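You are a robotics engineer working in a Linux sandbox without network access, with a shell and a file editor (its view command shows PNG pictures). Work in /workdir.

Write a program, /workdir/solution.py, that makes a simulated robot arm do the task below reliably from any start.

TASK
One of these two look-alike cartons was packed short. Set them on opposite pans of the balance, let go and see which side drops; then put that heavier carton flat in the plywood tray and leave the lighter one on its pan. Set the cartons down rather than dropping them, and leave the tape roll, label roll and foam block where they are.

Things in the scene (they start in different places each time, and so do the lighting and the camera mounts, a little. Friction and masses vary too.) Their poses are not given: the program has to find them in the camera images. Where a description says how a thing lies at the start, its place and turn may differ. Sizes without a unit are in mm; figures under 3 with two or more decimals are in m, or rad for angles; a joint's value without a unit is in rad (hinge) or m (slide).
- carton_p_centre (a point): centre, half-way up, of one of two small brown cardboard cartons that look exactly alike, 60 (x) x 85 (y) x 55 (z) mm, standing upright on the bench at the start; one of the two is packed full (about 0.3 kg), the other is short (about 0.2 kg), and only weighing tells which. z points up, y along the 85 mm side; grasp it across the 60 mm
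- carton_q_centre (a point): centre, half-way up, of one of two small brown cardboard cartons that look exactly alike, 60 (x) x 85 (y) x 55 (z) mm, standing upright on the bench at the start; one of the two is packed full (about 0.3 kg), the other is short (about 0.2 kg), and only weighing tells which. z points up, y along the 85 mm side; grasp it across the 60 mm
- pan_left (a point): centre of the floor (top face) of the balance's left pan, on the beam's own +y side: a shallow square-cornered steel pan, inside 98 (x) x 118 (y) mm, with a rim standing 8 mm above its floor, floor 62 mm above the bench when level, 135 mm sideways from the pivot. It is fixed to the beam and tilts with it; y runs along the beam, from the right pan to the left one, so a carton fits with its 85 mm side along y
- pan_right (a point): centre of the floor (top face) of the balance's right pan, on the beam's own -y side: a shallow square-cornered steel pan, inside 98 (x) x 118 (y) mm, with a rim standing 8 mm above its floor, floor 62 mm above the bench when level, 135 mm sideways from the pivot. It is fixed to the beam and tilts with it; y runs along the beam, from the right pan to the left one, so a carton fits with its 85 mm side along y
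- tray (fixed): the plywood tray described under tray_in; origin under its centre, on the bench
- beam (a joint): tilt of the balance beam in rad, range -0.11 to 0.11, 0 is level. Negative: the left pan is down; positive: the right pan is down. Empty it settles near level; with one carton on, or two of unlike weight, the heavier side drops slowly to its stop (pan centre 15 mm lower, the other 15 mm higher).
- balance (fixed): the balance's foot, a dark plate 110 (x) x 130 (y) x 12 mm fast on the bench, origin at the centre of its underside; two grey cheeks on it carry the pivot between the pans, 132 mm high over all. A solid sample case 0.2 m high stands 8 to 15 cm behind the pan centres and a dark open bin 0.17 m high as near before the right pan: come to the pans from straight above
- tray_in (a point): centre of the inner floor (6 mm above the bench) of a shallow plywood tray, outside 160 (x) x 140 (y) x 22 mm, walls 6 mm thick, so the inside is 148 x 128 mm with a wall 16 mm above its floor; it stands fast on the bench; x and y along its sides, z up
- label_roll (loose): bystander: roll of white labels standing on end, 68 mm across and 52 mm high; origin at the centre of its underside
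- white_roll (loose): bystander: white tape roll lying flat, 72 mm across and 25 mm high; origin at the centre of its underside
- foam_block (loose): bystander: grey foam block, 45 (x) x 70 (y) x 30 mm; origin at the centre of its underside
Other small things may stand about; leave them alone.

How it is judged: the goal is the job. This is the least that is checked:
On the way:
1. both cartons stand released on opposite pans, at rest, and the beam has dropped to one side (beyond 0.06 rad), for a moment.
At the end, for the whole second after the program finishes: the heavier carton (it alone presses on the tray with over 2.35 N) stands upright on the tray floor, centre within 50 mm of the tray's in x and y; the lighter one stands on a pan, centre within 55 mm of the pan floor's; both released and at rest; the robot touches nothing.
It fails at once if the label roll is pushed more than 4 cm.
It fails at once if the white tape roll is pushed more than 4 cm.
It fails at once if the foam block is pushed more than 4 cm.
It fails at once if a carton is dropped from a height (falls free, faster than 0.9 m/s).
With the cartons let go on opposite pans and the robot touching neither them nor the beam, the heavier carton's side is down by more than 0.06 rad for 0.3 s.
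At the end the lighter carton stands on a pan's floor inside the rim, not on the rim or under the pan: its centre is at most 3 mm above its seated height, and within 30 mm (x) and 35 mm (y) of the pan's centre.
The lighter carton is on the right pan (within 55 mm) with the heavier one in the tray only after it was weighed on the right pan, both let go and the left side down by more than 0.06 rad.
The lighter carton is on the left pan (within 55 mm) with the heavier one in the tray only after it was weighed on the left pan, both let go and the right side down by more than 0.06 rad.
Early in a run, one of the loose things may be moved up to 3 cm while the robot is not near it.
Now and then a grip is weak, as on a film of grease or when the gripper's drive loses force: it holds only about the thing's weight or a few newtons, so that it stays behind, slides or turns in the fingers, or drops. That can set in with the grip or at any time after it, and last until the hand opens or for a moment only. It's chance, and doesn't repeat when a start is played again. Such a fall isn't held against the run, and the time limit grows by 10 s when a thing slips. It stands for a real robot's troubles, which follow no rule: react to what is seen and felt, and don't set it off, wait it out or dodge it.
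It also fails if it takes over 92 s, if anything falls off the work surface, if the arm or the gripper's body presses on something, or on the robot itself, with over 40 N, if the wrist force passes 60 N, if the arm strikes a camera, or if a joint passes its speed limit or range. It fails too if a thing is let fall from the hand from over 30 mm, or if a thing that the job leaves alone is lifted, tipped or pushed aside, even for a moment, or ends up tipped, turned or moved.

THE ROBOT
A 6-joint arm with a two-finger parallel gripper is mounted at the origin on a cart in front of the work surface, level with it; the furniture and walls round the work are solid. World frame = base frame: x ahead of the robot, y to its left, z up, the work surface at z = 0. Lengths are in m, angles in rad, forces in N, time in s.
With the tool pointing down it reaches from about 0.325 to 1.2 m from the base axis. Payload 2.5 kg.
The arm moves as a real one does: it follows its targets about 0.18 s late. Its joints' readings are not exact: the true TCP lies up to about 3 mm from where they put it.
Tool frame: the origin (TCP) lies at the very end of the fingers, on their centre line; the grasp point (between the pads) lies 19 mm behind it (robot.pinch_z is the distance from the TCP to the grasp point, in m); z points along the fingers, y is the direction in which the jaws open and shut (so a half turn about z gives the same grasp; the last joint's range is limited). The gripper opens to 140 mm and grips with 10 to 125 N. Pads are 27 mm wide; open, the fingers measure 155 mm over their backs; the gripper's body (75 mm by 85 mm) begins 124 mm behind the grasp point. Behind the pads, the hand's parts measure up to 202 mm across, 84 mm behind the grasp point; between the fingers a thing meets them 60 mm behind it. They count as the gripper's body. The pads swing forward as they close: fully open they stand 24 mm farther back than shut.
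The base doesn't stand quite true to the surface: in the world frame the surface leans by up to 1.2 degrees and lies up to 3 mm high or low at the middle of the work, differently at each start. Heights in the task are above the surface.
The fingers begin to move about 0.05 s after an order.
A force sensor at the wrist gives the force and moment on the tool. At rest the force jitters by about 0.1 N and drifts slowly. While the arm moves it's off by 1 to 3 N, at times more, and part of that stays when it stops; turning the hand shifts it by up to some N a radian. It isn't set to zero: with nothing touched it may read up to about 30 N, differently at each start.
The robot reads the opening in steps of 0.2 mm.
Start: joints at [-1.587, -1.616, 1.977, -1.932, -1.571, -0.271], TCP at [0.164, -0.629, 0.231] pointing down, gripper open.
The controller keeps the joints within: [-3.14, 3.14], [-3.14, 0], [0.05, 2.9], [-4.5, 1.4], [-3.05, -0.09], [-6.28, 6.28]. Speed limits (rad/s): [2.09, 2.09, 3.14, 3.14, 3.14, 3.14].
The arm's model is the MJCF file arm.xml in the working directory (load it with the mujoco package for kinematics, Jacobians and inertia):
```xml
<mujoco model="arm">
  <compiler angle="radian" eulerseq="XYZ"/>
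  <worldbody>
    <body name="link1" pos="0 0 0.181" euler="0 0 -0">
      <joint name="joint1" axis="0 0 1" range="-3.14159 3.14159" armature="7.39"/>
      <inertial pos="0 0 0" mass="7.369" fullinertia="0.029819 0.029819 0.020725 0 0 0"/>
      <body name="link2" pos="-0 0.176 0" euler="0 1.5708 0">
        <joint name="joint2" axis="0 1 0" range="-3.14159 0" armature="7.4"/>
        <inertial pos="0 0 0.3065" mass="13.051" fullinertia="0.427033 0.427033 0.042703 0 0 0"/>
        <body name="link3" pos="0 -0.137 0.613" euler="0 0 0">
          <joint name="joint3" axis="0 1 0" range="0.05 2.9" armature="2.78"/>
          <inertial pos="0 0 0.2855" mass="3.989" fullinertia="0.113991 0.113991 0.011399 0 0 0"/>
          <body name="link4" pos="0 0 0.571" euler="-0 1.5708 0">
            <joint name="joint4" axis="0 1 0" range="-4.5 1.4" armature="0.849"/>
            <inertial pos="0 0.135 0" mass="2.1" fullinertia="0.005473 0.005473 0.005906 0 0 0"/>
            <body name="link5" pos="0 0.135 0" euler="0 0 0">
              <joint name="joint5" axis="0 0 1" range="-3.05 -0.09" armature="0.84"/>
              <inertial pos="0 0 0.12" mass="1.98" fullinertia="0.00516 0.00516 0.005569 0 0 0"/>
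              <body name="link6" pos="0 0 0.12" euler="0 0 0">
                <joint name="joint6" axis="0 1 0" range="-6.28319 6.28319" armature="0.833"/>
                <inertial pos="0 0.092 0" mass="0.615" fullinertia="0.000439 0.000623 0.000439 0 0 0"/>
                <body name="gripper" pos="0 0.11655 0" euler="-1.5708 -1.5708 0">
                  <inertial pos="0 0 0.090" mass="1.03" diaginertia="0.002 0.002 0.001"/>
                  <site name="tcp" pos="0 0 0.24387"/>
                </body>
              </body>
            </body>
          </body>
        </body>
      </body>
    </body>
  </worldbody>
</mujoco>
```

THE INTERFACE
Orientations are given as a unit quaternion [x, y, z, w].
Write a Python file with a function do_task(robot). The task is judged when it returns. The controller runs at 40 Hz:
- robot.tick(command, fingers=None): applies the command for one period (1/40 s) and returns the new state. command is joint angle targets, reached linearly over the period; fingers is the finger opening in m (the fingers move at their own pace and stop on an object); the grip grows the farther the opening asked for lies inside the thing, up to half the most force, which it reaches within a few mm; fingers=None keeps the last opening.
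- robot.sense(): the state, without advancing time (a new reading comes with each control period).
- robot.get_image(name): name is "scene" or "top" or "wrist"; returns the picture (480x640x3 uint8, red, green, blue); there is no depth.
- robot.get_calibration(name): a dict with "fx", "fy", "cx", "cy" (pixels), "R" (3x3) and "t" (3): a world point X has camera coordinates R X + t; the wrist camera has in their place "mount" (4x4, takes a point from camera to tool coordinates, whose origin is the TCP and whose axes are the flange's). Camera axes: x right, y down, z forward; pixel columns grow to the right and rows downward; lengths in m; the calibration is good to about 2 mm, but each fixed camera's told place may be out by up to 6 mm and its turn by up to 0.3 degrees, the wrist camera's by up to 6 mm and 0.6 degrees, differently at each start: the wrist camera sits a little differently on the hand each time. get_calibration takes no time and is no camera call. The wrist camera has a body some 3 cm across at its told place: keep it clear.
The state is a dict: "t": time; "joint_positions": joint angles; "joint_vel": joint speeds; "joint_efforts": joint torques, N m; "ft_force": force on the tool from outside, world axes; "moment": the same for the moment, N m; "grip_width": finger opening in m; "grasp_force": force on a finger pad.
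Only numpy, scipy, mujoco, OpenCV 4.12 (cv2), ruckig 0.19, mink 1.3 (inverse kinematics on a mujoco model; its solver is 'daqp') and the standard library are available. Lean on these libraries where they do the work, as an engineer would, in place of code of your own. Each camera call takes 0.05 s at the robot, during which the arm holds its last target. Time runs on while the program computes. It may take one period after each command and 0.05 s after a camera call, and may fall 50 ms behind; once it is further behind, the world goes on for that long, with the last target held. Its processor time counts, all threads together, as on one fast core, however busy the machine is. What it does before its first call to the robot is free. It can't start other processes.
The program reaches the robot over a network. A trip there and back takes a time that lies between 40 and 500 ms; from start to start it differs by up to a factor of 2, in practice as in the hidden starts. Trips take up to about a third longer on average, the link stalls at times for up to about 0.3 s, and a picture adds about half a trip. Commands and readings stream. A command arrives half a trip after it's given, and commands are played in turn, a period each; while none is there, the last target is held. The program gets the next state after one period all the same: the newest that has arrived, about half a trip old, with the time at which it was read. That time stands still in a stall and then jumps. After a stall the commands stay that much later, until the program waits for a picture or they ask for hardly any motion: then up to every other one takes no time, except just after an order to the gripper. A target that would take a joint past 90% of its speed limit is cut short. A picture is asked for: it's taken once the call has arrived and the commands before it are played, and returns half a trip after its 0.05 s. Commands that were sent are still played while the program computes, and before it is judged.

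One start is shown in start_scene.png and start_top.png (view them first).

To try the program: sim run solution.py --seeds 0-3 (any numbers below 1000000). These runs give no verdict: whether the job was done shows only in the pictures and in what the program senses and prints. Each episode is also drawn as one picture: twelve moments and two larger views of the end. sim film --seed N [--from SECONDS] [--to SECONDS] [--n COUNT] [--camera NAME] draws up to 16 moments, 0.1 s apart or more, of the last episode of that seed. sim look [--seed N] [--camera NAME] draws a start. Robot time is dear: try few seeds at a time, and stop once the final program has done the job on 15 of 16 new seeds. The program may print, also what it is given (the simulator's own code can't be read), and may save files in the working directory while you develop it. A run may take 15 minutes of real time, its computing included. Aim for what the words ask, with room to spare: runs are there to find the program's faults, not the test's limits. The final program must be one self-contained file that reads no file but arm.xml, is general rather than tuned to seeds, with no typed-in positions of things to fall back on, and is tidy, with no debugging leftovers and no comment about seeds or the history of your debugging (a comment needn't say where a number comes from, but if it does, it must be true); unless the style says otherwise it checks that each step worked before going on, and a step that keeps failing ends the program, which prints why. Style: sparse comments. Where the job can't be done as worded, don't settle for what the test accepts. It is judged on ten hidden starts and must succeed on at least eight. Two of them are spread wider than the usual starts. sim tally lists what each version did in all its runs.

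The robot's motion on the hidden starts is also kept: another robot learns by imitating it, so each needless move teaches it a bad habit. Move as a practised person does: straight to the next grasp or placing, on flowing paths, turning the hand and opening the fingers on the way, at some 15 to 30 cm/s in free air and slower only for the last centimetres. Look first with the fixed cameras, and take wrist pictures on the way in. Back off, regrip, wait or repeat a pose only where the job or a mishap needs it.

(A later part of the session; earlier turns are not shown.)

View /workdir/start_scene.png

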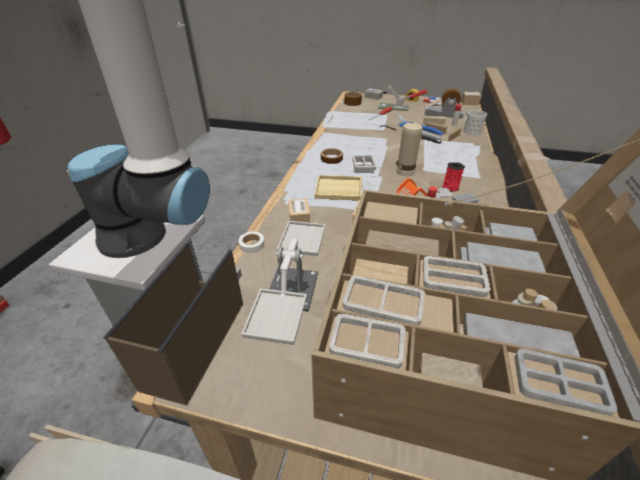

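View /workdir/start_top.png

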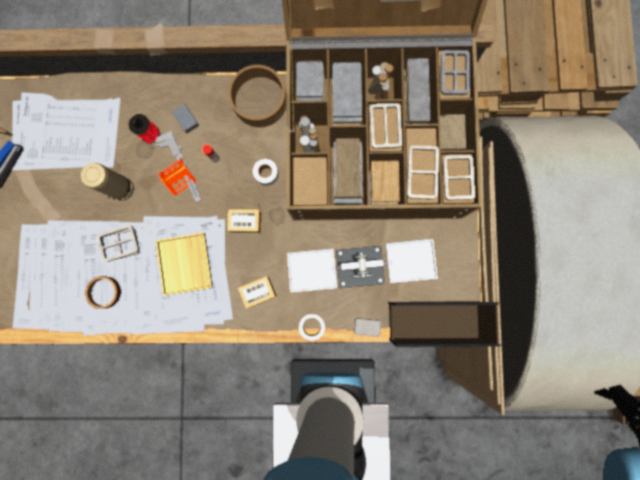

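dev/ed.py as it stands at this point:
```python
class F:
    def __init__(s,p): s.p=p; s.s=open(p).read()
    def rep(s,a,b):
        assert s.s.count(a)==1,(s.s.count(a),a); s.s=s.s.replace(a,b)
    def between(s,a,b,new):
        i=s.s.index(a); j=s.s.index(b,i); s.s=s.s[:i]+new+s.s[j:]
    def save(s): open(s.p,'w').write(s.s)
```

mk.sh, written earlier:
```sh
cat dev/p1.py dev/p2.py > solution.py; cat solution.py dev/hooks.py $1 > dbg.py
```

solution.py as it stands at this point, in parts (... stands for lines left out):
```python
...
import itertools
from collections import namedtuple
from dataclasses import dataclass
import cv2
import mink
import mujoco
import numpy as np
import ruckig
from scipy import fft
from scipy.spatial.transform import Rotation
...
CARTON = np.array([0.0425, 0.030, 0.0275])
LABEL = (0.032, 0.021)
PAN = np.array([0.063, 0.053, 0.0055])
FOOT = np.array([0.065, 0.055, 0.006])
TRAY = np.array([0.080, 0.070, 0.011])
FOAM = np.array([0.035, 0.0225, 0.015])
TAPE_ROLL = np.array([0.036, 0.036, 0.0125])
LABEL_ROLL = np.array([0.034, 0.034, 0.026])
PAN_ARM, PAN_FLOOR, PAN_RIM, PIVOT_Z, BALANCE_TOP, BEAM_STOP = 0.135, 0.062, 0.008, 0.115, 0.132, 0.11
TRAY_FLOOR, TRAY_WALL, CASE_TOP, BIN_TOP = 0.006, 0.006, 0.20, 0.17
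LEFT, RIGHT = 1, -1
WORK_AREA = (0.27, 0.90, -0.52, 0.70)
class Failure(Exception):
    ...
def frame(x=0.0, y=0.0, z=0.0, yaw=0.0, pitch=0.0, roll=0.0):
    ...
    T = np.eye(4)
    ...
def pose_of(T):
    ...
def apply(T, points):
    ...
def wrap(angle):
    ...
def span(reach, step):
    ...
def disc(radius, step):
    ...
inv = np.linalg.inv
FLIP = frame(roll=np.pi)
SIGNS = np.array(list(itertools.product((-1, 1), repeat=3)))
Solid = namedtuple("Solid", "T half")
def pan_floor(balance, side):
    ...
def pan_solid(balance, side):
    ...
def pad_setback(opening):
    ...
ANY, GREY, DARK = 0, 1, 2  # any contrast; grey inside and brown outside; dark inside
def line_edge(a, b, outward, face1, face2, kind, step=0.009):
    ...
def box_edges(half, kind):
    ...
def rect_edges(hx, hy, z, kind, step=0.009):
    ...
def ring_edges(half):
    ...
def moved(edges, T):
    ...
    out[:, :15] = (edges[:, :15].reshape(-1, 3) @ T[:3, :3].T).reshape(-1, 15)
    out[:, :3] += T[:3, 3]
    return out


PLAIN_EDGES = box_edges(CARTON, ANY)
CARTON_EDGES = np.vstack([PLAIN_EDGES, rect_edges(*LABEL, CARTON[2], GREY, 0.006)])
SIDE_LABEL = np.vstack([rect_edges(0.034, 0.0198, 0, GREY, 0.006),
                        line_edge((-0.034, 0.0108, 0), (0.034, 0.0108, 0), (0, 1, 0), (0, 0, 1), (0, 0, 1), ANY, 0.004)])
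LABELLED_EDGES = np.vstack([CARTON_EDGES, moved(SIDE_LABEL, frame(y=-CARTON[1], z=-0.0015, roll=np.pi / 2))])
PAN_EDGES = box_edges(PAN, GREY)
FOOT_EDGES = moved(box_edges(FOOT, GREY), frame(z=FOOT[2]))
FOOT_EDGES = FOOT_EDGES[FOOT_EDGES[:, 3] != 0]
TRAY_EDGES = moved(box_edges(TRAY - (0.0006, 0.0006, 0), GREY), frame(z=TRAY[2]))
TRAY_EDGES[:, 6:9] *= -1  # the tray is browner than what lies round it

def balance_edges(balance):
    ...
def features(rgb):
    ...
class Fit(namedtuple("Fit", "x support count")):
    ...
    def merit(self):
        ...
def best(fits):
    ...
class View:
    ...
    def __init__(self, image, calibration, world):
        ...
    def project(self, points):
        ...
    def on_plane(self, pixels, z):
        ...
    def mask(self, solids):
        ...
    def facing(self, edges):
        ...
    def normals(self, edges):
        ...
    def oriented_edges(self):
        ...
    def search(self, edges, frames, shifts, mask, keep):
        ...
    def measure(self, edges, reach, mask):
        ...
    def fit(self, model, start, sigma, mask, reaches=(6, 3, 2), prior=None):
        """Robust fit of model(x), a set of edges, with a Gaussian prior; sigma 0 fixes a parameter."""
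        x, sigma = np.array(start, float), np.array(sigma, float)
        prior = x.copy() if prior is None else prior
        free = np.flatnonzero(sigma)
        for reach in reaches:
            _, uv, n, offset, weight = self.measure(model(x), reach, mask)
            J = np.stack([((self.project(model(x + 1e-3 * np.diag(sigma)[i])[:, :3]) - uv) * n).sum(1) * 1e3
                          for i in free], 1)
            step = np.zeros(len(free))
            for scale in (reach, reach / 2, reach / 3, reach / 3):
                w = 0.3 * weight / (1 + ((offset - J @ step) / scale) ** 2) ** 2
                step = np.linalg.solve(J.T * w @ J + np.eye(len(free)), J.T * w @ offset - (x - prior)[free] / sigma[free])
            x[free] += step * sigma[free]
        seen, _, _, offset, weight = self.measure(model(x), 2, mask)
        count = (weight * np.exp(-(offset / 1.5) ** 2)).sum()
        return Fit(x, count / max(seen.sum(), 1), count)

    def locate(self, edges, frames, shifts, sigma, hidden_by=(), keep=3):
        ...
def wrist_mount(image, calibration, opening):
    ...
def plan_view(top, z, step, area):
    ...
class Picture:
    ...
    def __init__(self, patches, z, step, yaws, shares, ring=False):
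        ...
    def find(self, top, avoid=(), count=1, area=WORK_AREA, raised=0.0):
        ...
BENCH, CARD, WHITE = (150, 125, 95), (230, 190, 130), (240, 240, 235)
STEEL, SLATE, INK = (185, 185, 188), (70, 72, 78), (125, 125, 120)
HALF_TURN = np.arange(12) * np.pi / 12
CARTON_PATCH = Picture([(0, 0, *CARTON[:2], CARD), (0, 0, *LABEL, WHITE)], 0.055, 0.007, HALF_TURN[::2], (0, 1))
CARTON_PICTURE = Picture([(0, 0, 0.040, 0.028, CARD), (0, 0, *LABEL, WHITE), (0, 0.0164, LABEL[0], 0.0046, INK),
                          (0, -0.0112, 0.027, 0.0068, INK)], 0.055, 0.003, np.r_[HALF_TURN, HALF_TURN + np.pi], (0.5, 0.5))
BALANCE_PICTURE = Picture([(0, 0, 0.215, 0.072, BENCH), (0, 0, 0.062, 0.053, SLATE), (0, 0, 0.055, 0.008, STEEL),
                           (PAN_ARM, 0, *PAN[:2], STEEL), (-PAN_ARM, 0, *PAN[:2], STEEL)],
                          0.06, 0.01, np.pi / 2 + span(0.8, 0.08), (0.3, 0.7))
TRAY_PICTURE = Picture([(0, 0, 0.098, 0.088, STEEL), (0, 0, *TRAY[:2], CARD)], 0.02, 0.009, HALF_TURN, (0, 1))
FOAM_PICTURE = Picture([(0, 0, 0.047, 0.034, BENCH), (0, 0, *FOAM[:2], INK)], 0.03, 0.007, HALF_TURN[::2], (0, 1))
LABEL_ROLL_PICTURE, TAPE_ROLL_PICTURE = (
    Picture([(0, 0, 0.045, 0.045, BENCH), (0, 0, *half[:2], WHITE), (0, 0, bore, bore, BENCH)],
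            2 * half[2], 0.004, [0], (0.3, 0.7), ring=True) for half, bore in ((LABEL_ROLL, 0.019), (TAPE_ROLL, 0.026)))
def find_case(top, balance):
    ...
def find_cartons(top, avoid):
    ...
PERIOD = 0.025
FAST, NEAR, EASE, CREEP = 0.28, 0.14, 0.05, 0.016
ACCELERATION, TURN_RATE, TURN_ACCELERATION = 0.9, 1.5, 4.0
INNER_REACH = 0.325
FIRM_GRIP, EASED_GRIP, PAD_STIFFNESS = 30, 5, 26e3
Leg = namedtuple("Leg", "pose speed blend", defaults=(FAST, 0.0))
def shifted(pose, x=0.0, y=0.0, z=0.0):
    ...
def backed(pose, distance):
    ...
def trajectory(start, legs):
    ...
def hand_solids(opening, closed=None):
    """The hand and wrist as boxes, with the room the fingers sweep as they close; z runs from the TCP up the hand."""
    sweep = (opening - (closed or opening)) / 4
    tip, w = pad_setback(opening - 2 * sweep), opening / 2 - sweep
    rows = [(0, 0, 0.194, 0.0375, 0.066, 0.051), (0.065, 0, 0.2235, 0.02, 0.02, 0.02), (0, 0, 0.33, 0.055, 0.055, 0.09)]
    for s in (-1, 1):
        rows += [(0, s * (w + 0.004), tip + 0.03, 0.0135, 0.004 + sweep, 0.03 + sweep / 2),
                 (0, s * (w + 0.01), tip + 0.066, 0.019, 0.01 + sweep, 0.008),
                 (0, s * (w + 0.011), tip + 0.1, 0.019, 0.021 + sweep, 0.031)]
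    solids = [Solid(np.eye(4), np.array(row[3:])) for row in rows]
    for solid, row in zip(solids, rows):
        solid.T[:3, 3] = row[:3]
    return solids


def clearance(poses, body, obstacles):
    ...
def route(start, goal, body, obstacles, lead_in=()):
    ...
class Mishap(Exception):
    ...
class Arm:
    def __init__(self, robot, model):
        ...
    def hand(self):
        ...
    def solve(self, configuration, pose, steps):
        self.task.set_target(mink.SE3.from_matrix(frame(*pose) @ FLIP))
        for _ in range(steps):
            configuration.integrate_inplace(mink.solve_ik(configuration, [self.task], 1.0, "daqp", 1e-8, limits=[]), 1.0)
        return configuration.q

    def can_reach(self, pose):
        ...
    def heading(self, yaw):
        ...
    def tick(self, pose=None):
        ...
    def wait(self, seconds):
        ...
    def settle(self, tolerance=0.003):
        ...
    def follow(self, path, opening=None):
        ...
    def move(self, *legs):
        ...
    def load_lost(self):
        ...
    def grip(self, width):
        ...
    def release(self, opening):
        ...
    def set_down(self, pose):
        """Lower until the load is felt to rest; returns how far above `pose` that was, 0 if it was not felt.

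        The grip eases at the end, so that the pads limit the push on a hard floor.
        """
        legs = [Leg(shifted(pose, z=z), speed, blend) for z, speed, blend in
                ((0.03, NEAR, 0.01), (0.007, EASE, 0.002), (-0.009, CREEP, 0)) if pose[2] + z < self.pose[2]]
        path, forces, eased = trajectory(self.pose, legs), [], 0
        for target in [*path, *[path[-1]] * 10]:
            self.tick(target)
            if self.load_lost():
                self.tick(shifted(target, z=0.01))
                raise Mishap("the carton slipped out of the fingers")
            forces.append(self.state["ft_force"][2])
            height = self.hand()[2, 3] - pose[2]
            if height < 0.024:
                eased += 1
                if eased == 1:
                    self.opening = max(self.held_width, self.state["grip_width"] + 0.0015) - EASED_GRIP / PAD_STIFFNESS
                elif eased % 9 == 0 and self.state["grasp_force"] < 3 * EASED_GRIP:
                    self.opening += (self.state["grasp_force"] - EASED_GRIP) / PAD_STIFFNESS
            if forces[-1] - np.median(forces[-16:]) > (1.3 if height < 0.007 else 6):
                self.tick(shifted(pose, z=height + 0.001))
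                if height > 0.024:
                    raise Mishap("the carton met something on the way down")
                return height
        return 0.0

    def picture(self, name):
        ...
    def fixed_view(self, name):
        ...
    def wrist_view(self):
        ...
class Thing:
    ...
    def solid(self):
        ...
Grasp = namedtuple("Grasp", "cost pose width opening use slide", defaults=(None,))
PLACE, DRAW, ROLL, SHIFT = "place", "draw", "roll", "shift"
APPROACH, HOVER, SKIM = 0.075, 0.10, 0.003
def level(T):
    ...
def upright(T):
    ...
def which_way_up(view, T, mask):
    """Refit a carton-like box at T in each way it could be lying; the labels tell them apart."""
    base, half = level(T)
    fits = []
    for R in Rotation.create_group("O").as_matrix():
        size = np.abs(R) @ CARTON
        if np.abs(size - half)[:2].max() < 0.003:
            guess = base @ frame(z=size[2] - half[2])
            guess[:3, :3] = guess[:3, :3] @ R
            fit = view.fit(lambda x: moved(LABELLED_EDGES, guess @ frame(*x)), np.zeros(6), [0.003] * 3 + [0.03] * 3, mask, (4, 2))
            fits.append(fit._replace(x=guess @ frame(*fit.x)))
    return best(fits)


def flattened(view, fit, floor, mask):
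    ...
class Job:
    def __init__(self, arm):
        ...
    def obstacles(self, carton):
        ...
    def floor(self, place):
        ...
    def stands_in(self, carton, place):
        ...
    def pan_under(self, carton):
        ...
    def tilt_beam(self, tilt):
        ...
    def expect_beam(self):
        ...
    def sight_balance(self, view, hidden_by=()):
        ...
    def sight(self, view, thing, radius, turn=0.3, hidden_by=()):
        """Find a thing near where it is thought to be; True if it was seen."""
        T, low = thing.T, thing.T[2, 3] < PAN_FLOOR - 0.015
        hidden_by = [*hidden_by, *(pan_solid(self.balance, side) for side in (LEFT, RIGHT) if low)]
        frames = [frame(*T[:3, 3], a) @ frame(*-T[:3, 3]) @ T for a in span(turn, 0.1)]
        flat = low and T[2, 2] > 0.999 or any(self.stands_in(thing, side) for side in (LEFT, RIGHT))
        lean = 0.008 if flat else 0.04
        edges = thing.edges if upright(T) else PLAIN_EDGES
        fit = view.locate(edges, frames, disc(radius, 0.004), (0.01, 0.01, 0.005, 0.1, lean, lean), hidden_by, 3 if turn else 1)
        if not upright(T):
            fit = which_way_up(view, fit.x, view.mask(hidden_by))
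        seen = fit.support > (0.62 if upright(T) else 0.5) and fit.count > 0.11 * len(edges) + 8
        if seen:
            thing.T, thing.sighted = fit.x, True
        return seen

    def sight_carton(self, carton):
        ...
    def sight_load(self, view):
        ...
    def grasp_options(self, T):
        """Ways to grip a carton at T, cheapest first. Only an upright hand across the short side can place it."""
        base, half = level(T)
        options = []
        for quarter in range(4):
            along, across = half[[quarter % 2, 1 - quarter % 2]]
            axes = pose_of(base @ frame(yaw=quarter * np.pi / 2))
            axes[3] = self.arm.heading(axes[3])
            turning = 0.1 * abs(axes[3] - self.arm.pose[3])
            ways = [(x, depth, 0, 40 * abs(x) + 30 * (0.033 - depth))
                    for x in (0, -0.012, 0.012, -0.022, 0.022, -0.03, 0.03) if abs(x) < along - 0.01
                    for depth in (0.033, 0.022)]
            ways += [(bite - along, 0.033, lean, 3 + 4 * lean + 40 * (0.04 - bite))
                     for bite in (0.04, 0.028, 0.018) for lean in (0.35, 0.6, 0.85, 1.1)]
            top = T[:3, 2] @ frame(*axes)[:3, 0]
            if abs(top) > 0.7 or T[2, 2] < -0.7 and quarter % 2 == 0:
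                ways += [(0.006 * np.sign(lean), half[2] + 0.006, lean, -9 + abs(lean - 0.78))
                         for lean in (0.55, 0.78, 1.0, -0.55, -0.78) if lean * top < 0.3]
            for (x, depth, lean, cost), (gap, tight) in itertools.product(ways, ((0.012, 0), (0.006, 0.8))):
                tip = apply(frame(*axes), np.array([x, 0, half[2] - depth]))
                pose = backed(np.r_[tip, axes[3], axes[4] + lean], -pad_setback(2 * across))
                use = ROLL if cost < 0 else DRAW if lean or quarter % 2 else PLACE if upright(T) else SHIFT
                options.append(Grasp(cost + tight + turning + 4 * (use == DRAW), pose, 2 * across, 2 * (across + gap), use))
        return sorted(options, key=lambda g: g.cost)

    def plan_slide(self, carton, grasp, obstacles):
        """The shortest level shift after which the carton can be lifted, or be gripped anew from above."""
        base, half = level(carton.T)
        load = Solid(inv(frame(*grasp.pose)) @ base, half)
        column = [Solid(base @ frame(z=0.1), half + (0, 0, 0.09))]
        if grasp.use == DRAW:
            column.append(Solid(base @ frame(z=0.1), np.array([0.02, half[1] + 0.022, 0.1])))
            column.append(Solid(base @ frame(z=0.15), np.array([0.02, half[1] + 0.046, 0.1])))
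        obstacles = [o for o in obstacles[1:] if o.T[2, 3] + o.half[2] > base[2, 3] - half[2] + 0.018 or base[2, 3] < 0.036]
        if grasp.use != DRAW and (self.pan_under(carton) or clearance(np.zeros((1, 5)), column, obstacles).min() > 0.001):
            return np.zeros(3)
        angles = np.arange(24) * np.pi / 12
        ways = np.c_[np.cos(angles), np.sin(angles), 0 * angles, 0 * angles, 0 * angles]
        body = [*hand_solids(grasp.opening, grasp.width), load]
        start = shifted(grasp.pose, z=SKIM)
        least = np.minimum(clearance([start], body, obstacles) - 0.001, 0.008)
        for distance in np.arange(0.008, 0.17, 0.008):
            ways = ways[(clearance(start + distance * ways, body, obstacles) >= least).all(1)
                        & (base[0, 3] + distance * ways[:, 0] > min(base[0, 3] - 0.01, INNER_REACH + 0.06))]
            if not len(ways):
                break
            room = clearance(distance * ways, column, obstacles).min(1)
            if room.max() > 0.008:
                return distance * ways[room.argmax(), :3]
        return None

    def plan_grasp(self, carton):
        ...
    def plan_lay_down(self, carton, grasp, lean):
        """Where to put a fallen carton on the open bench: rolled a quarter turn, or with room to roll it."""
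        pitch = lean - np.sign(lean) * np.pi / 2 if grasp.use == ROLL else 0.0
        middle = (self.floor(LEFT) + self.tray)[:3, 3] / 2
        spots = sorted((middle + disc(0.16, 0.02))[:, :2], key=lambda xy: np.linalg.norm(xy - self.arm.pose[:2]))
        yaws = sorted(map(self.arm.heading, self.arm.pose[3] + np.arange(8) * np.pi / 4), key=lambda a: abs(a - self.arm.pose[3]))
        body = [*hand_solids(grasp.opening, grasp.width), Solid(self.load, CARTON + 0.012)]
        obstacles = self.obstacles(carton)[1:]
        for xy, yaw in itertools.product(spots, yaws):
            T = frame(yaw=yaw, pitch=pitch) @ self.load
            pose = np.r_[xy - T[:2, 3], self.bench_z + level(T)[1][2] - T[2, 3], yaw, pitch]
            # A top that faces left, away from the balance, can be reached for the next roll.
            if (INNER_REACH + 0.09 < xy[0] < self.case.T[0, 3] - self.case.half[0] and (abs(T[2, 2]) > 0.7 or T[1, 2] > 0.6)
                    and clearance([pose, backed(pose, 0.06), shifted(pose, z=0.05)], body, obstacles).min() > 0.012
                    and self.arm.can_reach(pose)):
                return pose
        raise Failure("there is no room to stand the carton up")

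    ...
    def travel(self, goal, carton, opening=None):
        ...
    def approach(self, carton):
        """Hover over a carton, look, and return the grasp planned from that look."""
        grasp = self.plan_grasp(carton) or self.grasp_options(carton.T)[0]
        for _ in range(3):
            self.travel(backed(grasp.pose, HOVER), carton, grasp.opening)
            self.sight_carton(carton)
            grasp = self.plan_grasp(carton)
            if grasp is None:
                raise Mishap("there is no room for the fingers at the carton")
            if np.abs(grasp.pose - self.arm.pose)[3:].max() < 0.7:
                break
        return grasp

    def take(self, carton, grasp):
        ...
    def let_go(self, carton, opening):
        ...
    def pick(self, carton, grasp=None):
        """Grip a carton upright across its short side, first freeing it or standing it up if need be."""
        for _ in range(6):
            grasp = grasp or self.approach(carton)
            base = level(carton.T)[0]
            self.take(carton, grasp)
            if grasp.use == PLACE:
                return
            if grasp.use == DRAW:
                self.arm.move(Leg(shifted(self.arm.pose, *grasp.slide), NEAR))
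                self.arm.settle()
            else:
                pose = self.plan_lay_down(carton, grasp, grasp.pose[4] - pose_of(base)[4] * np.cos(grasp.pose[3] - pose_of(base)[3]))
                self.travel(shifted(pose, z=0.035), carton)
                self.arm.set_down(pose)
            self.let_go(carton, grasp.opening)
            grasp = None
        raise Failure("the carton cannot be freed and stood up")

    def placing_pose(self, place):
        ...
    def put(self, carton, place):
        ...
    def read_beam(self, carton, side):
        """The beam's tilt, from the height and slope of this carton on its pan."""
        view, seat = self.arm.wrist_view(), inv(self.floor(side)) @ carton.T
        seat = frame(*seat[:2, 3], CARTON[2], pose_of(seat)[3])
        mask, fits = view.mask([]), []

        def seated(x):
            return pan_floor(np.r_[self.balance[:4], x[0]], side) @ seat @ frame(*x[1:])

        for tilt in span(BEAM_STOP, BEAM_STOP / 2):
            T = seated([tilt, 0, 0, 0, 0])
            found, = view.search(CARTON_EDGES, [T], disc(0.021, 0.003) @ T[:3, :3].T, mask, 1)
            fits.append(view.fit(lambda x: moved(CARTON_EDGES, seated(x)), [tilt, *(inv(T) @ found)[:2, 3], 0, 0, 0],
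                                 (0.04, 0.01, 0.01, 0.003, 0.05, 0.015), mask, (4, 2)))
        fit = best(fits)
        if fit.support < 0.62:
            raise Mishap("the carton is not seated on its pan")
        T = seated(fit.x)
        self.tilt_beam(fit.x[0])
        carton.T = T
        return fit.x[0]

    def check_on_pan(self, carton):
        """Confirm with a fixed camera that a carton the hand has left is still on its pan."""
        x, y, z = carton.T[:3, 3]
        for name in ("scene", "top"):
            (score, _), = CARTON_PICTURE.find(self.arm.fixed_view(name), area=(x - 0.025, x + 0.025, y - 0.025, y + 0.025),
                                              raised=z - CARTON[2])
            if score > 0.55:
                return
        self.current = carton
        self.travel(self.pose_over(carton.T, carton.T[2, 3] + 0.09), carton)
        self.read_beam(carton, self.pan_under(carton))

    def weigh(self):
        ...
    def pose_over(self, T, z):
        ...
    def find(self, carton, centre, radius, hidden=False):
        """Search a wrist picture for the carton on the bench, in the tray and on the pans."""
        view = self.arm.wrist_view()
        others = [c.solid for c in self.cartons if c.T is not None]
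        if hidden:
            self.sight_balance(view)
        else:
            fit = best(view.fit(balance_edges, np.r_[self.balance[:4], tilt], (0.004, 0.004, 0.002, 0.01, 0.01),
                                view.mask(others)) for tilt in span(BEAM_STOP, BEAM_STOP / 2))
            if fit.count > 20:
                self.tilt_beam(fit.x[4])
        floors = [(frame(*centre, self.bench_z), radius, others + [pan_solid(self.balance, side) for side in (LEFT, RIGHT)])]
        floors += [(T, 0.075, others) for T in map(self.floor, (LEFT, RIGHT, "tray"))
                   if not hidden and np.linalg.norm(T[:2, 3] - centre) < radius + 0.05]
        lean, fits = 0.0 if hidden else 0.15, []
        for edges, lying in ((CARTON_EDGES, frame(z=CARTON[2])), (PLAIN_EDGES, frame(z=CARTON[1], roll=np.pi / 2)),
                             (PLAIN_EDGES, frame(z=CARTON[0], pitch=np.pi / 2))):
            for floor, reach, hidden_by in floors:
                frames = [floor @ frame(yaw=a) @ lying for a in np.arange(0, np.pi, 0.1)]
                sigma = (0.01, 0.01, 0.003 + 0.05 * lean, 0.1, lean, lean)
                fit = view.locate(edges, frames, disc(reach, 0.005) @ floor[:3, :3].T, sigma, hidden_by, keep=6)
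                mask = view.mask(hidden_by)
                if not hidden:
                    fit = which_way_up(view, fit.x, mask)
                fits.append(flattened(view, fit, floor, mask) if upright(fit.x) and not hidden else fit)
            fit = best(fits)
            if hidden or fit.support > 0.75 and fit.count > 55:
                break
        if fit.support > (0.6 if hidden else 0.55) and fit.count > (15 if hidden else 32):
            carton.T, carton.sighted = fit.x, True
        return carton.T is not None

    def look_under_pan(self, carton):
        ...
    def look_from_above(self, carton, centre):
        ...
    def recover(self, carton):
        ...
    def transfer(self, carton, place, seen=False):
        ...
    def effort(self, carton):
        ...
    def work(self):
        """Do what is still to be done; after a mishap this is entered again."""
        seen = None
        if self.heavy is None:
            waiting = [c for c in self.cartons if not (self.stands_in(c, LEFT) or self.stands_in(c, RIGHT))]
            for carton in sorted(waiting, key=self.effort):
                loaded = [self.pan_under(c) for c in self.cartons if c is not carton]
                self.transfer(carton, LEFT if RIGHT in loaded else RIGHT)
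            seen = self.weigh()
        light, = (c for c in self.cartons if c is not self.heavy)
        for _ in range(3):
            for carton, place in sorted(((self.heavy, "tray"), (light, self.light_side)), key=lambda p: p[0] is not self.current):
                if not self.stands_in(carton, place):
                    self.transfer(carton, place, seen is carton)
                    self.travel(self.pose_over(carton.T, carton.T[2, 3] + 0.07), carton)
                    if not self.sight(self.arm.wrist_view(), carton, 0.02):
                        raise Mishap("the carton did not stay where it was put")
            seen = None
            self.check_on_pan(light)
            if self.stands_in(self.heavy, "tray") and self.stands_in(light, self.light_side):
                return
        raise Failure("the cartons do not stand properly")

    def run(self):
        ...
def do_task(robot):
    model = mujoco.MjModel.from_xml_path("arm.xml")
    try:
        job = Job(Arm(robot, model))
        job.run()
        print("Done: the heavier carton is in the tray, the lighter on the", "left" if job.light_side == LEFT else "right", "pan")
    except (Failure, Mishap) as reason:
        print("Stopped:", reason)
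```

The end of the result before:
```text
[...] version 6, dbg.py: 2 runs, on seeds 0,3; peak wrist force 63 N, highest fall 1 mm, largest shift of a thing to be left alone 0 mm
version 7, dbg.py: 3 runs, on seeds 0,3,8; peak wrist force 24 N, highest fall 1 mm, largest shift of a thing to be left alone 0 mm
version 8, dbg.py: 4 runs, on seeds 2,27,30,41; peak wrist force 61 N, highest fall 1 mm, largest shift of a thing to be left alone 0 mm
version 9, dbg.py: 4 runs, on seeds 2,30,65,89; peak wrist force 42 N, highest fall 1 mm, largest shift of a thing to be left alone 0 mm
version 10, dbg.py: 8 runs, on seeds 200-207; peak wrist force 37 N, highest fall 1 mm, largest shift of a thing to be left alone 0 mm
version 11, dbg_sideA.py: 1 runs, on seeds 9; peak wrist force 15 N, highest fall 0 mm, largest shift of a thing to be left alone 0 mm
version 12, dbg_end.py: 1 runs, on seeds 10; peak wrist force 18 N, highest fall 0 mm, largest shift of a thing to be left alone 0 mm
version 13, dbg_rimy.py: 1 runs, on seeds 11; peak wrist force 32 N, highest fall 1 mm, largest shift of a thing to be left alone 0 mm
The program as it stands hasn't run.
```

```bash
cd /workdir; cat -n solution.py | sed -n 290,382p; python -m pyflakes solution.py; grep -n "ring" solution.py
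```

```text
   290	        for T in self.search(edges, frames, shifts, mask, keep):
   291	            fit = self.fit(lambda x: moved(edges, T @ frame(*x)), np.zeros(6), sigma, mask)
   292	            fits.append(fit._replace(x=T @ frame(*fit.x)))
   293	        return best(fits)
   294	
   295	
   296	def wrist_mount(image, calibration, opening):
   297	    """The wrist camera's mount, corrected by the outline of the two finger pads."""
   298	    told, tip, rows = calibration["mount"], -pad_setback(opening), []
   299	    for s in (-1, 1):
   300	        inner, outer, eye = s * opening / 2, s * (opening / 2 + 0.007), (0, 0, -1)
   301	        rows += [line_edge((-0.0135, inner, tip), (0.0135, inner, tip), (0, -s, 0), eye, eye, DARK, 0.002),
   302	                 line_edge((0.0135, inner, tip), (0.0135, outer, tip), (1, 0, 0), eye, eye, DARK, 0.0007),
   303	                 line_edge((0.0135, outer, tip), (0.0135, outer, tip - 0.04), (0, s, 0), eye, eye, DARK, 0.003),
   304	                 line_edge((-0.0135, inner, tip), (-0.0135, inner, tip - 0.04), (-1, 0, 0), eye, eye, DARK, 0.003)]
   305	    pads = moved(np.vstack(rows), inv(told))
   306	    view = View(image, calibration, np.eye(4))
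   307	    view.feat[..., 0] = cv2.GaussianBlur(image.max(2).clip(55, 110) / np.float32(100), (0, 0), 0.7)
   308	    fit = view.fit(lambda x: moved(pads, frame(*x)), np.zeros(6), [0.004] * 3 + [0.006] * 3, view.mask([]),
   309	                   reaches=(24, 16, 8, 4, 2))
   310	    return told @ inv(frame(*fit.x)) if fit.support > 0.5 else told
   311	
   312	
   313	def plan_view(top, z, step, area):
   314	    """The top picture redrawn as a map at height z: world xy and features of each cell."""
   315	    xy = np.stack(np.meshgrid(np.arange(*area[:2], step), np.arange(*area[2:], step)), -1)
   316	    pixels = np.float32(top.project(np.c_[xy.reshape(-1, 2), np.full(xy.size // 2, z)])).reshape(xy.shape)
   317	    smooth = cv2.GaussianBlur(top.feat, (0, 0), step / 0.008) if step > 0.004 else top.feat
   318	    return xy, cv2.remap(smooth, pixels, None, cv2.INTER_LINEAR, borderMode=cv2.BORDER_REPLICATE)
   319	
   320	
   321	class Picture:
   322	    """A thing seen from above at several turns, painted from (x, y, half x, half y, colour) patches."""
   323	
   324	    def __init__(self, patches, z, step, yaws, shares, ring=False):
   325	        self.z, self.step, self.yaws, self.shares, self.half = z, step, yaws, shares, np.array(patches[0][2:4])
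   326	        gx, gy = np.meshgrid(*[span(np.hypot(*self.half), step)] * 2)
   327	        c, s = np.cos(yaws)[:, None, None], np.sin(yaws)[:, None, None]
   328	        u, v = c * gx + s * gy, c * gy - s * gx
   329	        depths = [hx - np.hypot(u, v) if ring else np.minimum(hx - abs(u - x), hy - abs(v - y))
   330	                  for x, y, hx, hy, _ in patches]
   331	        paint = np.zeros(u.shape + (3,)) + patches[0][4]
   332	        for depth, patch in zip(depths[1:], patches[1:]):
   333	            paint += np.clip(0.5 + depth / (step + 0.004), 0, 1)[..., None] * (patch[4] - paint)
   334	        window = (depths[0] > 0) / (depths[0] > 0).sum((1, 2), keepdims=True)
   335	        wanted = np.moveaxis([features(p) for p in paint], -1, 0)
   336	        wanted = wanted - (wanted * window).sum((2, 3), keepdims=True)
   337	        wanted *= window / np.sqrt((wanted ** 2 * window).sum((2, 3), keepdims=True) + 1e-9)
   338	        self.kernels, self.spectra = np.float32([window, *wanted]), {}
   339	
   340	    def find(self, top, avoid=(), count=1, area=WORK_AREA, raised=0.0):
   341	        """The best places outside the solids to avoid, as (correlation, frame on the bench)."""
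   342	        n = self.kernels.shape[-1] - 1
   343	        xy, feat = plan_view(top, self.z + raised, self.step, np.add(area, n // 2 * self.step * np.array([-1, 1, -1, 1])))
   344	        xy = xy[n // 2:-n // 2, n // 2:-n // 2]
   345	        size = tuple(fft.next_fast_len(k, True) for k in feat.shape[:2])
   346	        if size not in self.spectra:
   347	            self.spectra[size] = fft.rfft2(self.kernels, size).conj()
   348	        window, *wanted = self.spectra[size]
   349	        scores = 0
   350	        for share, layer, kernel in zip(self.shares, cv2.split(feat), wanted):
   351	            if share:
   352	                layer = layer - layer.mean()
   353	                plain, squared = fft.rfft2(layer, size), fft.rfft2(layer ** 2, size)
   354	                product, mean, power = (fft.irfft2(f, size)[:, :xy.shape[0], :xy.shape[1]]
   355	                                        for f in (plain * kernel, plain * window, squared * window))
   356	                scores = scores + share * product / np.sqrt(power - mean ** 2 + 0.002)
   357	        peaks, found = scores.max(0), []
   358	        for _ in range(count):
   359	            for solid in avoid:
   360	                peaks[(np.abs((xy - solid.T[:2, 3]) @ solid.T[:2, :2]) < solid.half[:2]).all(-1)] = -1
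   361	            i, j = np.unravel_index(peaks.argmax(), peaks.shape)
   362	            found.append((float(peaks[i, j]), frame(*xy[i, j], 0, self.yaws[scores[:, i, j].argmax()])))
   363	            avoid = [Solid(found[-1][1], self.half + 0.02)]
   364	        return found
   365	
   366	
   367	BENCH, CARD, WHITE = (150, 125, 95), (230, 190, 130), (240, 240, 235)
   368	STEEL, SLATE, INK = (185, 185, 188), (70, 72, 78), (125, 125, 120)
   369	HALF_TURN = np.arange(12) * np.pi / 12
   370	CARTON_PATCH = Picture([(0, 0, *CARTON[:2], CARD), (0, 0, *LABEL, WHITE)], 0.055, 0.007, HALF_TURN[::2], (0, 1))
   371	CARTON_PICTURE = Picture([(0, 0, 0.040, 0.028, CARD), (0, 0, *LABEL, WHITE), (0, 0.0164, LABEL[0], 0.0046, INK),
   372	                          (0, -0.0112, 0.027, 0.0068, INK)], 0.055, 0.003, np.r_[HALF_TURN, HALF_TURN + np.pi], (0.5, 0.5))
   373	BALANCE_PICTURE = Picture([(0, 0, 0.215, 0.072, BENCH), (0, 0, 0.062, 0.053, SLATE), (0, 0, 0.055, 0.008, STEEL),
   374	                           (PAN_ARM, 0, *PAN[:2], STEEL), (-PAN_ARM, 0, *PAN[:2], STEEL)],
   375	                          0.06, 0.01, np.pi / 2 + span(0.8, 0.08), (0.3, 0.7))
   376	TRAY_PICTURE = Picture([(0, 0, 0.098, 0.088, STEEL), (0, 0, *TRAY[:2], CARD)], 0.02, 0.009, HALF_TURN, (0, 1))
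   377	FOAM_PICTURE = Picture([(0, 0, 0.047, 0.034, BENCH), (0, 0, *FOAM[:2], INK)], 0.03, 0.007, HALF_TURN[::2], (0, 1))
   378	LABEL_ROLL_PICTURE, TAPE_ROLL_PICTURE = (
   379	    Picture([(0, 0, 0.045, 0.045, BENCH), (0, 0, *half[:2], WHITE), (0, 0, bore, bore, BENCH)],
   380	            2 * half[2], 0.004, [0], (0.3, 0.7), ring=True) for half, bore in ((LABEL_ROLL, 0.019), (TAPE_ROLL, 0.026)))
   381	
   382	
116:def ring_edges(half):
324:    def __init__(self, patches, z, step, yaws, shares, ring=False):
329:        depths = [hx - np.hypot(u, v) if ring else np.minimum(hx - abs(u - x), hy - abs(v - y))
380:            2 * half[2], 0.004, [0], (0.3, 0.7), ring=True) for half, bore in ((LABEL_ROLL, 0.019), (TAPE_ROLL, 0.026)))
735:        for picture, half, edges in ((LABEL_ROLL_PICTURE, LABEL_ROLL, ring_edges(LABEL_ROLL)),
736:                                     (TAPE_ROLL_PICTURE, TAPE_ROLL, ring_edges(TAPE_ROLL)),
```

```bash
cd /workdir/dev; cat > /tmp/e.py <<'EOF'
from ed import F
f=F('p1.py')
f.rep('''SIDE_LABEL = np.vstack([rect_edges(0.034, 0.0198, 0, GREY, 0.006),
                        line_edge((-0.034, 0.0108, 0), (0.034, 0.0108, 0), (0, 1, 0), (0, 0, 1), (0, 0, 1), ANY, 0.004)])
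''','''LABEL_BAND = line_edge((-0.034, 0.0108, 0), (0.034, 0.0108, 0), (0, 1, 0), (0, 0, 1), (0, 0, 1), ANY, 0.004)
SIDE_LABEL = np.vstack([rect_edges(0.034, 0.0198, 0, GREY, 0.006), LABEL_BAND])
''')
f.rep('''            step = np.zeros(len(free))
''','''            step, drift = np.zeros(len(free)), (x - prior)[free] / sigma[free]
''')
f.rep('''J.T * w @ offset - (x - prior)[free] / sigma[free])''','''J.T * w @ offset - drift)''')
f.rep('''        xy, feat = plan_view(top, self.z + raised, self.step, np.add(area, n // 2 * self.step * np.array([-1, 1, -1, 1])))
''','''        border = n // 2 * self.step * np.array([-1, 1, -1, 1])
        xy, feat = plan_view(top, self.z + raised, self.step, area + border)
''')
f.rep('''(0, -0.0112, 0.027, 0.0068, INK)], 0.055, 0.003, np.r_[HALF_TURN, HALF_TURN + np.pi], (0.5, 0.5))''',
'''(0, -0.0112, 0.027, 0.0068, INK)],
                         0.055, 0.003, np.r_[HALF_TURN, HALF_TURN + np.pi], (0.5, 0.5))''')
f.save()
f=F('p2.py')
f.rep('''            configuration.integrate_inplace(mink.solve_ik(configuration, [self.task], 1.0, "daqp", 1e-8, limits=[]), 1.0)
''','''            velocity = mink.solve_ik(configuration, [self.task], 1.0, "daqp", 1e-8, limits=[])
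            configuration.integrate_inplace(velocity, 1.0)
''')
f.rep('''    rows = [(0, 0, 0.194, 0.0375, 0.066, 0.051), (0.065, 0, 0.2235, 0.02, 0.02, 0.02), (0, 0, 0.33, 0.055, 0.055, 0.09)]
''','''    rows = [(0, 0, 0.194, 0.0375, 0.066, 0.051), (0.065, 0, 0.2235, 0.02, 0.02, 0.02),
            (0, 0, 0.33, 0.055, 0.055, 0.09)]
''') if False else None
f.rep('''np.zeros(6), [0.003] * 3 + [0.03] * 3, mask, (4, 2))
''','''np.zeros(6),
                           [0.003] * 3 + [0.03] * 3, mask, (4, 2))
''')
f.rep('''        fit = view.locate(edges, frames, disc(radius, 0.004), (0.01, 0.01, 0.005, 0.1, lean, lean), hidden_by, 3 if turn else 1)
''','''        sigma = (0.01, 0.01, 0.005, 0.1, lean, lean)
        fit = view.locate(edges, frames, disc(radius, 0.004), sigma, hidden_by, keep=3 if turn else 1)
''')
f.rep('''                options.append(Grasp(cost + tight + turning + 4 * (use == DRAW), pose, 2 * across, 2 * (across + gap), use))
''','''                cost += tight + turning + 4 * (use == DRAW)
                options.append(Grasp(cost, pose, 2 * across, 2 * (across + gap), use))
''')
f.rep('''        obstacles = [o for o in obstacles[1:] if o.T[2, 3] + o.half[2] > base[2, 3] - half[2] + 0.018 or base[2, 3] < 0.036]
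        if grasp.use != DRAW and (self.pan_under(carton) or clearance(np.zeros((1, 5)), column, obstacles).min() > 0.001):
            return np.zeros(3)
''','''        on_bench, underside = base[2, 3] < 0.036, base[2, 3] - half[2]
        obstacles = [o for o in obstacles[1:] if on_bench or o.T[2, 3] + o.half[2] > underside + 0.018]
        free_above = self.pan_under(carton) or clearance(np.zeros((1, 5)), column, obstacles).min() > 0.001
        if free_above and grasp.use != DRAW:
            return np.zeros(3)
''')
f.rep('''        yaws = sorted(map(self.arm.heading, self.arm.pose[3] + np.arange(8) * np.pi / 4), key=lambda a: abs(a - self.arm.pose[3]))
''','''        now = self.arm.pose[3]
        yaws = sorted(map(self.arm.heading, now + np.arange(8) * np.pi / 4), key=lambda a: abs(a - now))
''')
f.rep('''            if (INNER_REACH + 0.09 < xy[0] < self.case.T[0, 3] - self.case.half[0] and (abs(T[2, 2]) > 0.7 or T[1, 2] > 0.6)
''','''            if ((abs(T[2, 2]) > 0.7 or T[1, 2] > 0.6)
                    and INNER_REACH + 0.09 < xy[0] < self.case.T[0, 3] - self.case.half[0]
''')
f.rep('''            base = level(carton.T)[0]
            self.take''','''            yaw, slope = pose_of(level(carton.T)[0])[3:]
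            self.take''')
f.rep('''                pose = self.plan_lay_down(carton, grasp, grasp.pose[4] - pose_of(base)[4] * np.cos(grasp.pose[3] - pose_of(base)[3]))
''','''                pose = self.plan_lay_down(carton, grasp, grasp.pose[4] - slope * np.cos(grasp.pose[3] - yaw))
''')
f.rep('''        for name in ("scene", "top"):
            (score, _), = CARTON_PICTURE.find(self.arm.fixed_view(name), area=(x - 0.025, x + 0.025, y - 0.025, y + 0.025),
                                              raised=z - CARTON[2])
''','''        area = (x - 0.025, x + 0.025, y - 0.025, y + 0.025)
        for name in ("scene", "top"):
            (score, _), = CARTON_PICTURE.find(self.arm.fixed_view(name), area=area, raised=z - CARTON[2])
''')
f.rep('''        floors = [(frame(*centre, self.bench_z), radius, others + [pan_solid(self.balance, side) for side in (LEFT, RIGHT)])]
''','''        pans = [pan_solid(self.balance, side) for side in (LEFT, RIGHT)]
        floors = [(frame(*centre, self.bench_z), radius, others + pans)]
''')
f.rep('''        for _ in range(3):
            for carton, place in sorted(((self.heavy, "tray"), (light, self.light_side)), key=lambda p: p[0] is not self.current):
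''','''        goals = (self.heavy, "tray"), (light, self.light_side)
        for _ in range(3):
            for carton, place in sorted(goals, key=lambda goal: goal[0] is not self.current):
''')
f.rep('''            if self.stands_in(self.heavy, "tray") and self.stands_in(light, self.light_side):
''','''            if all(self.stands_in(*goal) for goal in goals):
''')
f.rep('''        print("Done: the heavier carton is in the tray, the lighter on the", "left" if job.light_side == LEFT else "right", "pan")
''','''        side = "left" if job.light_side == LEFT else "right"
        print(f"Done: the heavier carton is in the tray, the lighter on the {side} pan")
''')
f.rep('''        legs = [Leg(shifted(pose, z=z), speed, blend) for z, speed, blend in
                ((0.03, NEAR, 0.01), (0.007, EASE, 0.002), (-0.009, CREEP, 0)) if pose[2] + z < self.pose[2]]
        path, forces, eased = trajectory(self.pose, legs), [], 0
''','''        legs = [Leg(shifted(pose, z=z), speed, blend) for z, speed, blend in ((0.03, NEAR, 0.01), (0.007, EASE, 0.002))
                if pose[2] + z < self.pose[2]]
        path, forces, eased = trajectory(self.pose, [*legs, Leg(shifted(pose, z=-0.009), CREEP)]), [], 0
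''')
f.rep("seated([tilt, 0, 0, 0, 0])","seated([tilt])")
f.save()
EOF
python - < /tmp/e.py; cd ..; sh dev/mk.sh; awk 'length>120{print NR": "length}' solution.py; python -c "import solution"; sim run dbg.py --seeds 300-301 > o.txt; cat o.txt
```

```text
seed 300: ran (33.1 s, 0.17 s of it while the program computed)
  peaks (forces smoothed over 0.04 s; joint_speed as a share of its limit): {'wrist_N': 15.96, 'joint_speed': 0.35}
  printed:
    0.21-3.85 travel [ 0.476   0.105   0.1188 -1.309   0.    ]
    4.20-4.20 sight True [0.5031 0.1046 0.0261 1.903  0.0009] z[ 0. -0.  1.] (0.94 95)
    4.20-4.20 sight False [0.584  0.182  0.0275 3.1416 0.    ] z[0. 0. 1.] (0.58 50)
    5.53-5.97 grip True 0.0587 38
    5.97-8.88 travel [ 0.573  -0.3377  0.1328 -1.4349  0.    ]
    9.15-9.15 sight_load [-0.0005  0.0003  0.0068 -3.1408  0.0055] (0.87 75)
    9.15-9.15 sight_balance [ 0.5584 -0.2058 -0.0019  1.7062  0.0001] (0.76 40)
    9.15-10.70 set_down dz 0.3 mm grip 6
    10.88-13.53 travel [ 0.5878  0.1801  0.1188 -0.      0.    ]
    13.84-13.84 sight True [ 0.5863  0.1822  0.0273  3.0492 -0.0004] z[-0.  0.  1.] (0.92 79)
    15.15-15.60 grip True 0.0587 38
    15.60-17.45 travel [ 0.5399 -0.0694  0.1463 -1.4354 -0.11  ]
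    17.74-17.74 sight_load [-0.0004  0.0003  0.0068 -3.1411 -0.0039] (0.83 72)
    17.74-17.74 sight_balance [ 0.5577 -0.2067 -0.0004  1.7049  0.1103] (0.67 40)
    17.74-19.22 set_down dz -0.8 mm grip 5
    19.39-20.23 travel [ 0.5394 -0.071   0.1738 -1.4373  0.    ]
    20.23-20.46 read_beam 0.115 [ 0.5389 -0.0717  0.104   1.7048  0.1149] [0.43 0.47 0.44 0.86 0.88]
       fixed check 0.77 [ 0.5782 -0.3428] [ 0.5762 -0.3358]
    20.71-20.83 read_beam 0.075 [ 0.5389 -0.072   0.1011  1.7033  0.0772] [0.43 0.48 0.81 0.87 0.88]
    20.98-21.10 read_beam 0.078 [ 0.5389 -0.0721  0.1021  1.7043  0.0783] [0.44 0.48 0.85 0.86 0.88]
    21.10-22.57 travel [ 0.5773 -0.3442  0.1696 -1.4354 -0.0776]
    22.89-22.89 sight True [ 0.5762 -0.338   0.0741  1.7071  0.0784] z[ 0.01 -0.08  1.  ] (0.78 67)
    24.17-24.62 grip True 0.0587 37
    24.62-28.74 travel [ 0.5262  0.4161  0.0768 -1.7754  0.    ]
    29.03-29.03 sight_load [-0.0017  0.0004  0.0058 -3.1415  0.0316] (0.87 74)
    29.03-30.46 set_down dz -0.1 mm grip 8
    30.63-31.38 travel [ 0.525   0.4188  0.1051 -1.7723  0.    ]
    31.68-31.68 sight True [0.5245 0.4188 0.0357 1.3666 0.0029] z[-0. -0.  1.] (0.92 79)
       fixed check 0.71 [ 0.5415 -0.0776] [ 0.5395 -0.0766]
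    Done: the heavier carton is in the tray, the lighter on the left pan
    force dips []
    force peaks [(10.7, 14), (30.5, 18)]
    end 31.78 /workdir/data/r_539345.pkl
seed 301: ran (31.07 s, 0.27 s of it while the program computed)
  peaks (forces smoothed over 0.04 s; joint_speed as a share of its limit): {'wrist_N': 13.93, 'joint_speed': 0.3}
  printed:
    0.22-4.52 travel [ 0.643   0.211   0.1188 -1.5708  0.    ]
    4.85-4.85 sight True [0.6483 0.2197 0.0239 1.5096 0.0005] z[ 0. -0.  1.] (0.93 80)
    4.85-4.85 sight True [ 0.7608  0.1594  0.0204  0.     -0.0011] z[0. 0. 1.] (0.56 48)
    6.21-6.68 grip True 0.0587 42
    6.68-9.98 travel [ 0.5612 -0.2929  0.1328 -1.4647  0.    ]
    10.32-10.32 sight_load [0.0001 0.0003 0.0068 3.1382 0.0028] (0.86 74)
    10.32-10.32 sight_balance [ 0.5515 -0.1533 -0.0039  1.6797  0.0006] (0.63 37)
    10.32-11.84 set_down dz 1.1 mm grip 7
    12.04-14.57 travel [ 0.4765  0.1493  0.1188 -0.5236  0.    ]
    14.89-14.89 sight True [ 0.4665  0.1621  0.026  -0.4559 -0.0025] z[ 0. -0.  1.] (0.91 79)
    14.89-14.89 sight True [ 0.3721  0.0688  0.0126  0.     -0.0002] z[0. 0. 1.] (0.55 47)
    16.19-16.67 grip True 0.0587 42
    16.67-18.27 travel [ 0.5365 -0.0164  0.1451 -1.4619 -0.11  ]
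    18.60-18.60 sight_load [-0.0006 -0.0001  0.0067  0.0027 -0.0086] (0.84 72)
    18.60-18.60 sight_balance [ 0.5522 -0.1542 -0.0019  1.6706  0.1101] (0.67 40)
    18.60-20.12 set_down dz -1.0 mm grip 5
    20.32-21.15 travel [ 0.5385 -0.0179  0.1721 -1.4737  0.    ]
    21.15-21.40 read_beam -0.112 [ 0.5394 -0.0242  0.0719 -1.4725  0.1122] [0.76 0.75 0.42 0.42 0.45]
       fixed check 0.75 [ 0.5683 -0.2873] [ 0.5663 -0.2893]
    21.68-21.80 read_beam -0.109 [ 0.5396 -0.0239  0.0722 -1.4714  0.1093] [0.76 0.76 0.54 0.44 0.44]
    23.18-23.66 grip True 0.0587 43
    23.66-26.33 travel [ 0.5096  0.4     0.0768 -1.5817  0.    ]
    26.84-26.84 sight_load [-0.0002  0.      0.0063  0.001   0.0021] (0.85 73)
    26.84-28.34 set_down dz -0.8 mm grip 7
    28.54-29.29 travel [ 0.5124  0.4034  0.1025 -1.6069  0.    ]
    29.62-29.62 sight True [ 0.5129  0.4031  0.0333 -1.6043 -0.0007] z[-0. -0.  1.] (0.88 76)
       fixed check 0.77 [ 0.5678 -0.285 ] [ 0.5658 -0.284 ]
    Done: the heavier carton is in the tray, the lighter on the right pan
    force dips []
    force peaks [(11.9, 15), (28.4, 15)]
    end 29.74 /workdir/data/r_827432.pkl
seed 300 drawn, picture: /workdir/pics/film_34_300.png
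seed 301 drawn, picture: /workdir/pics/film_34_301.png
2 run
```

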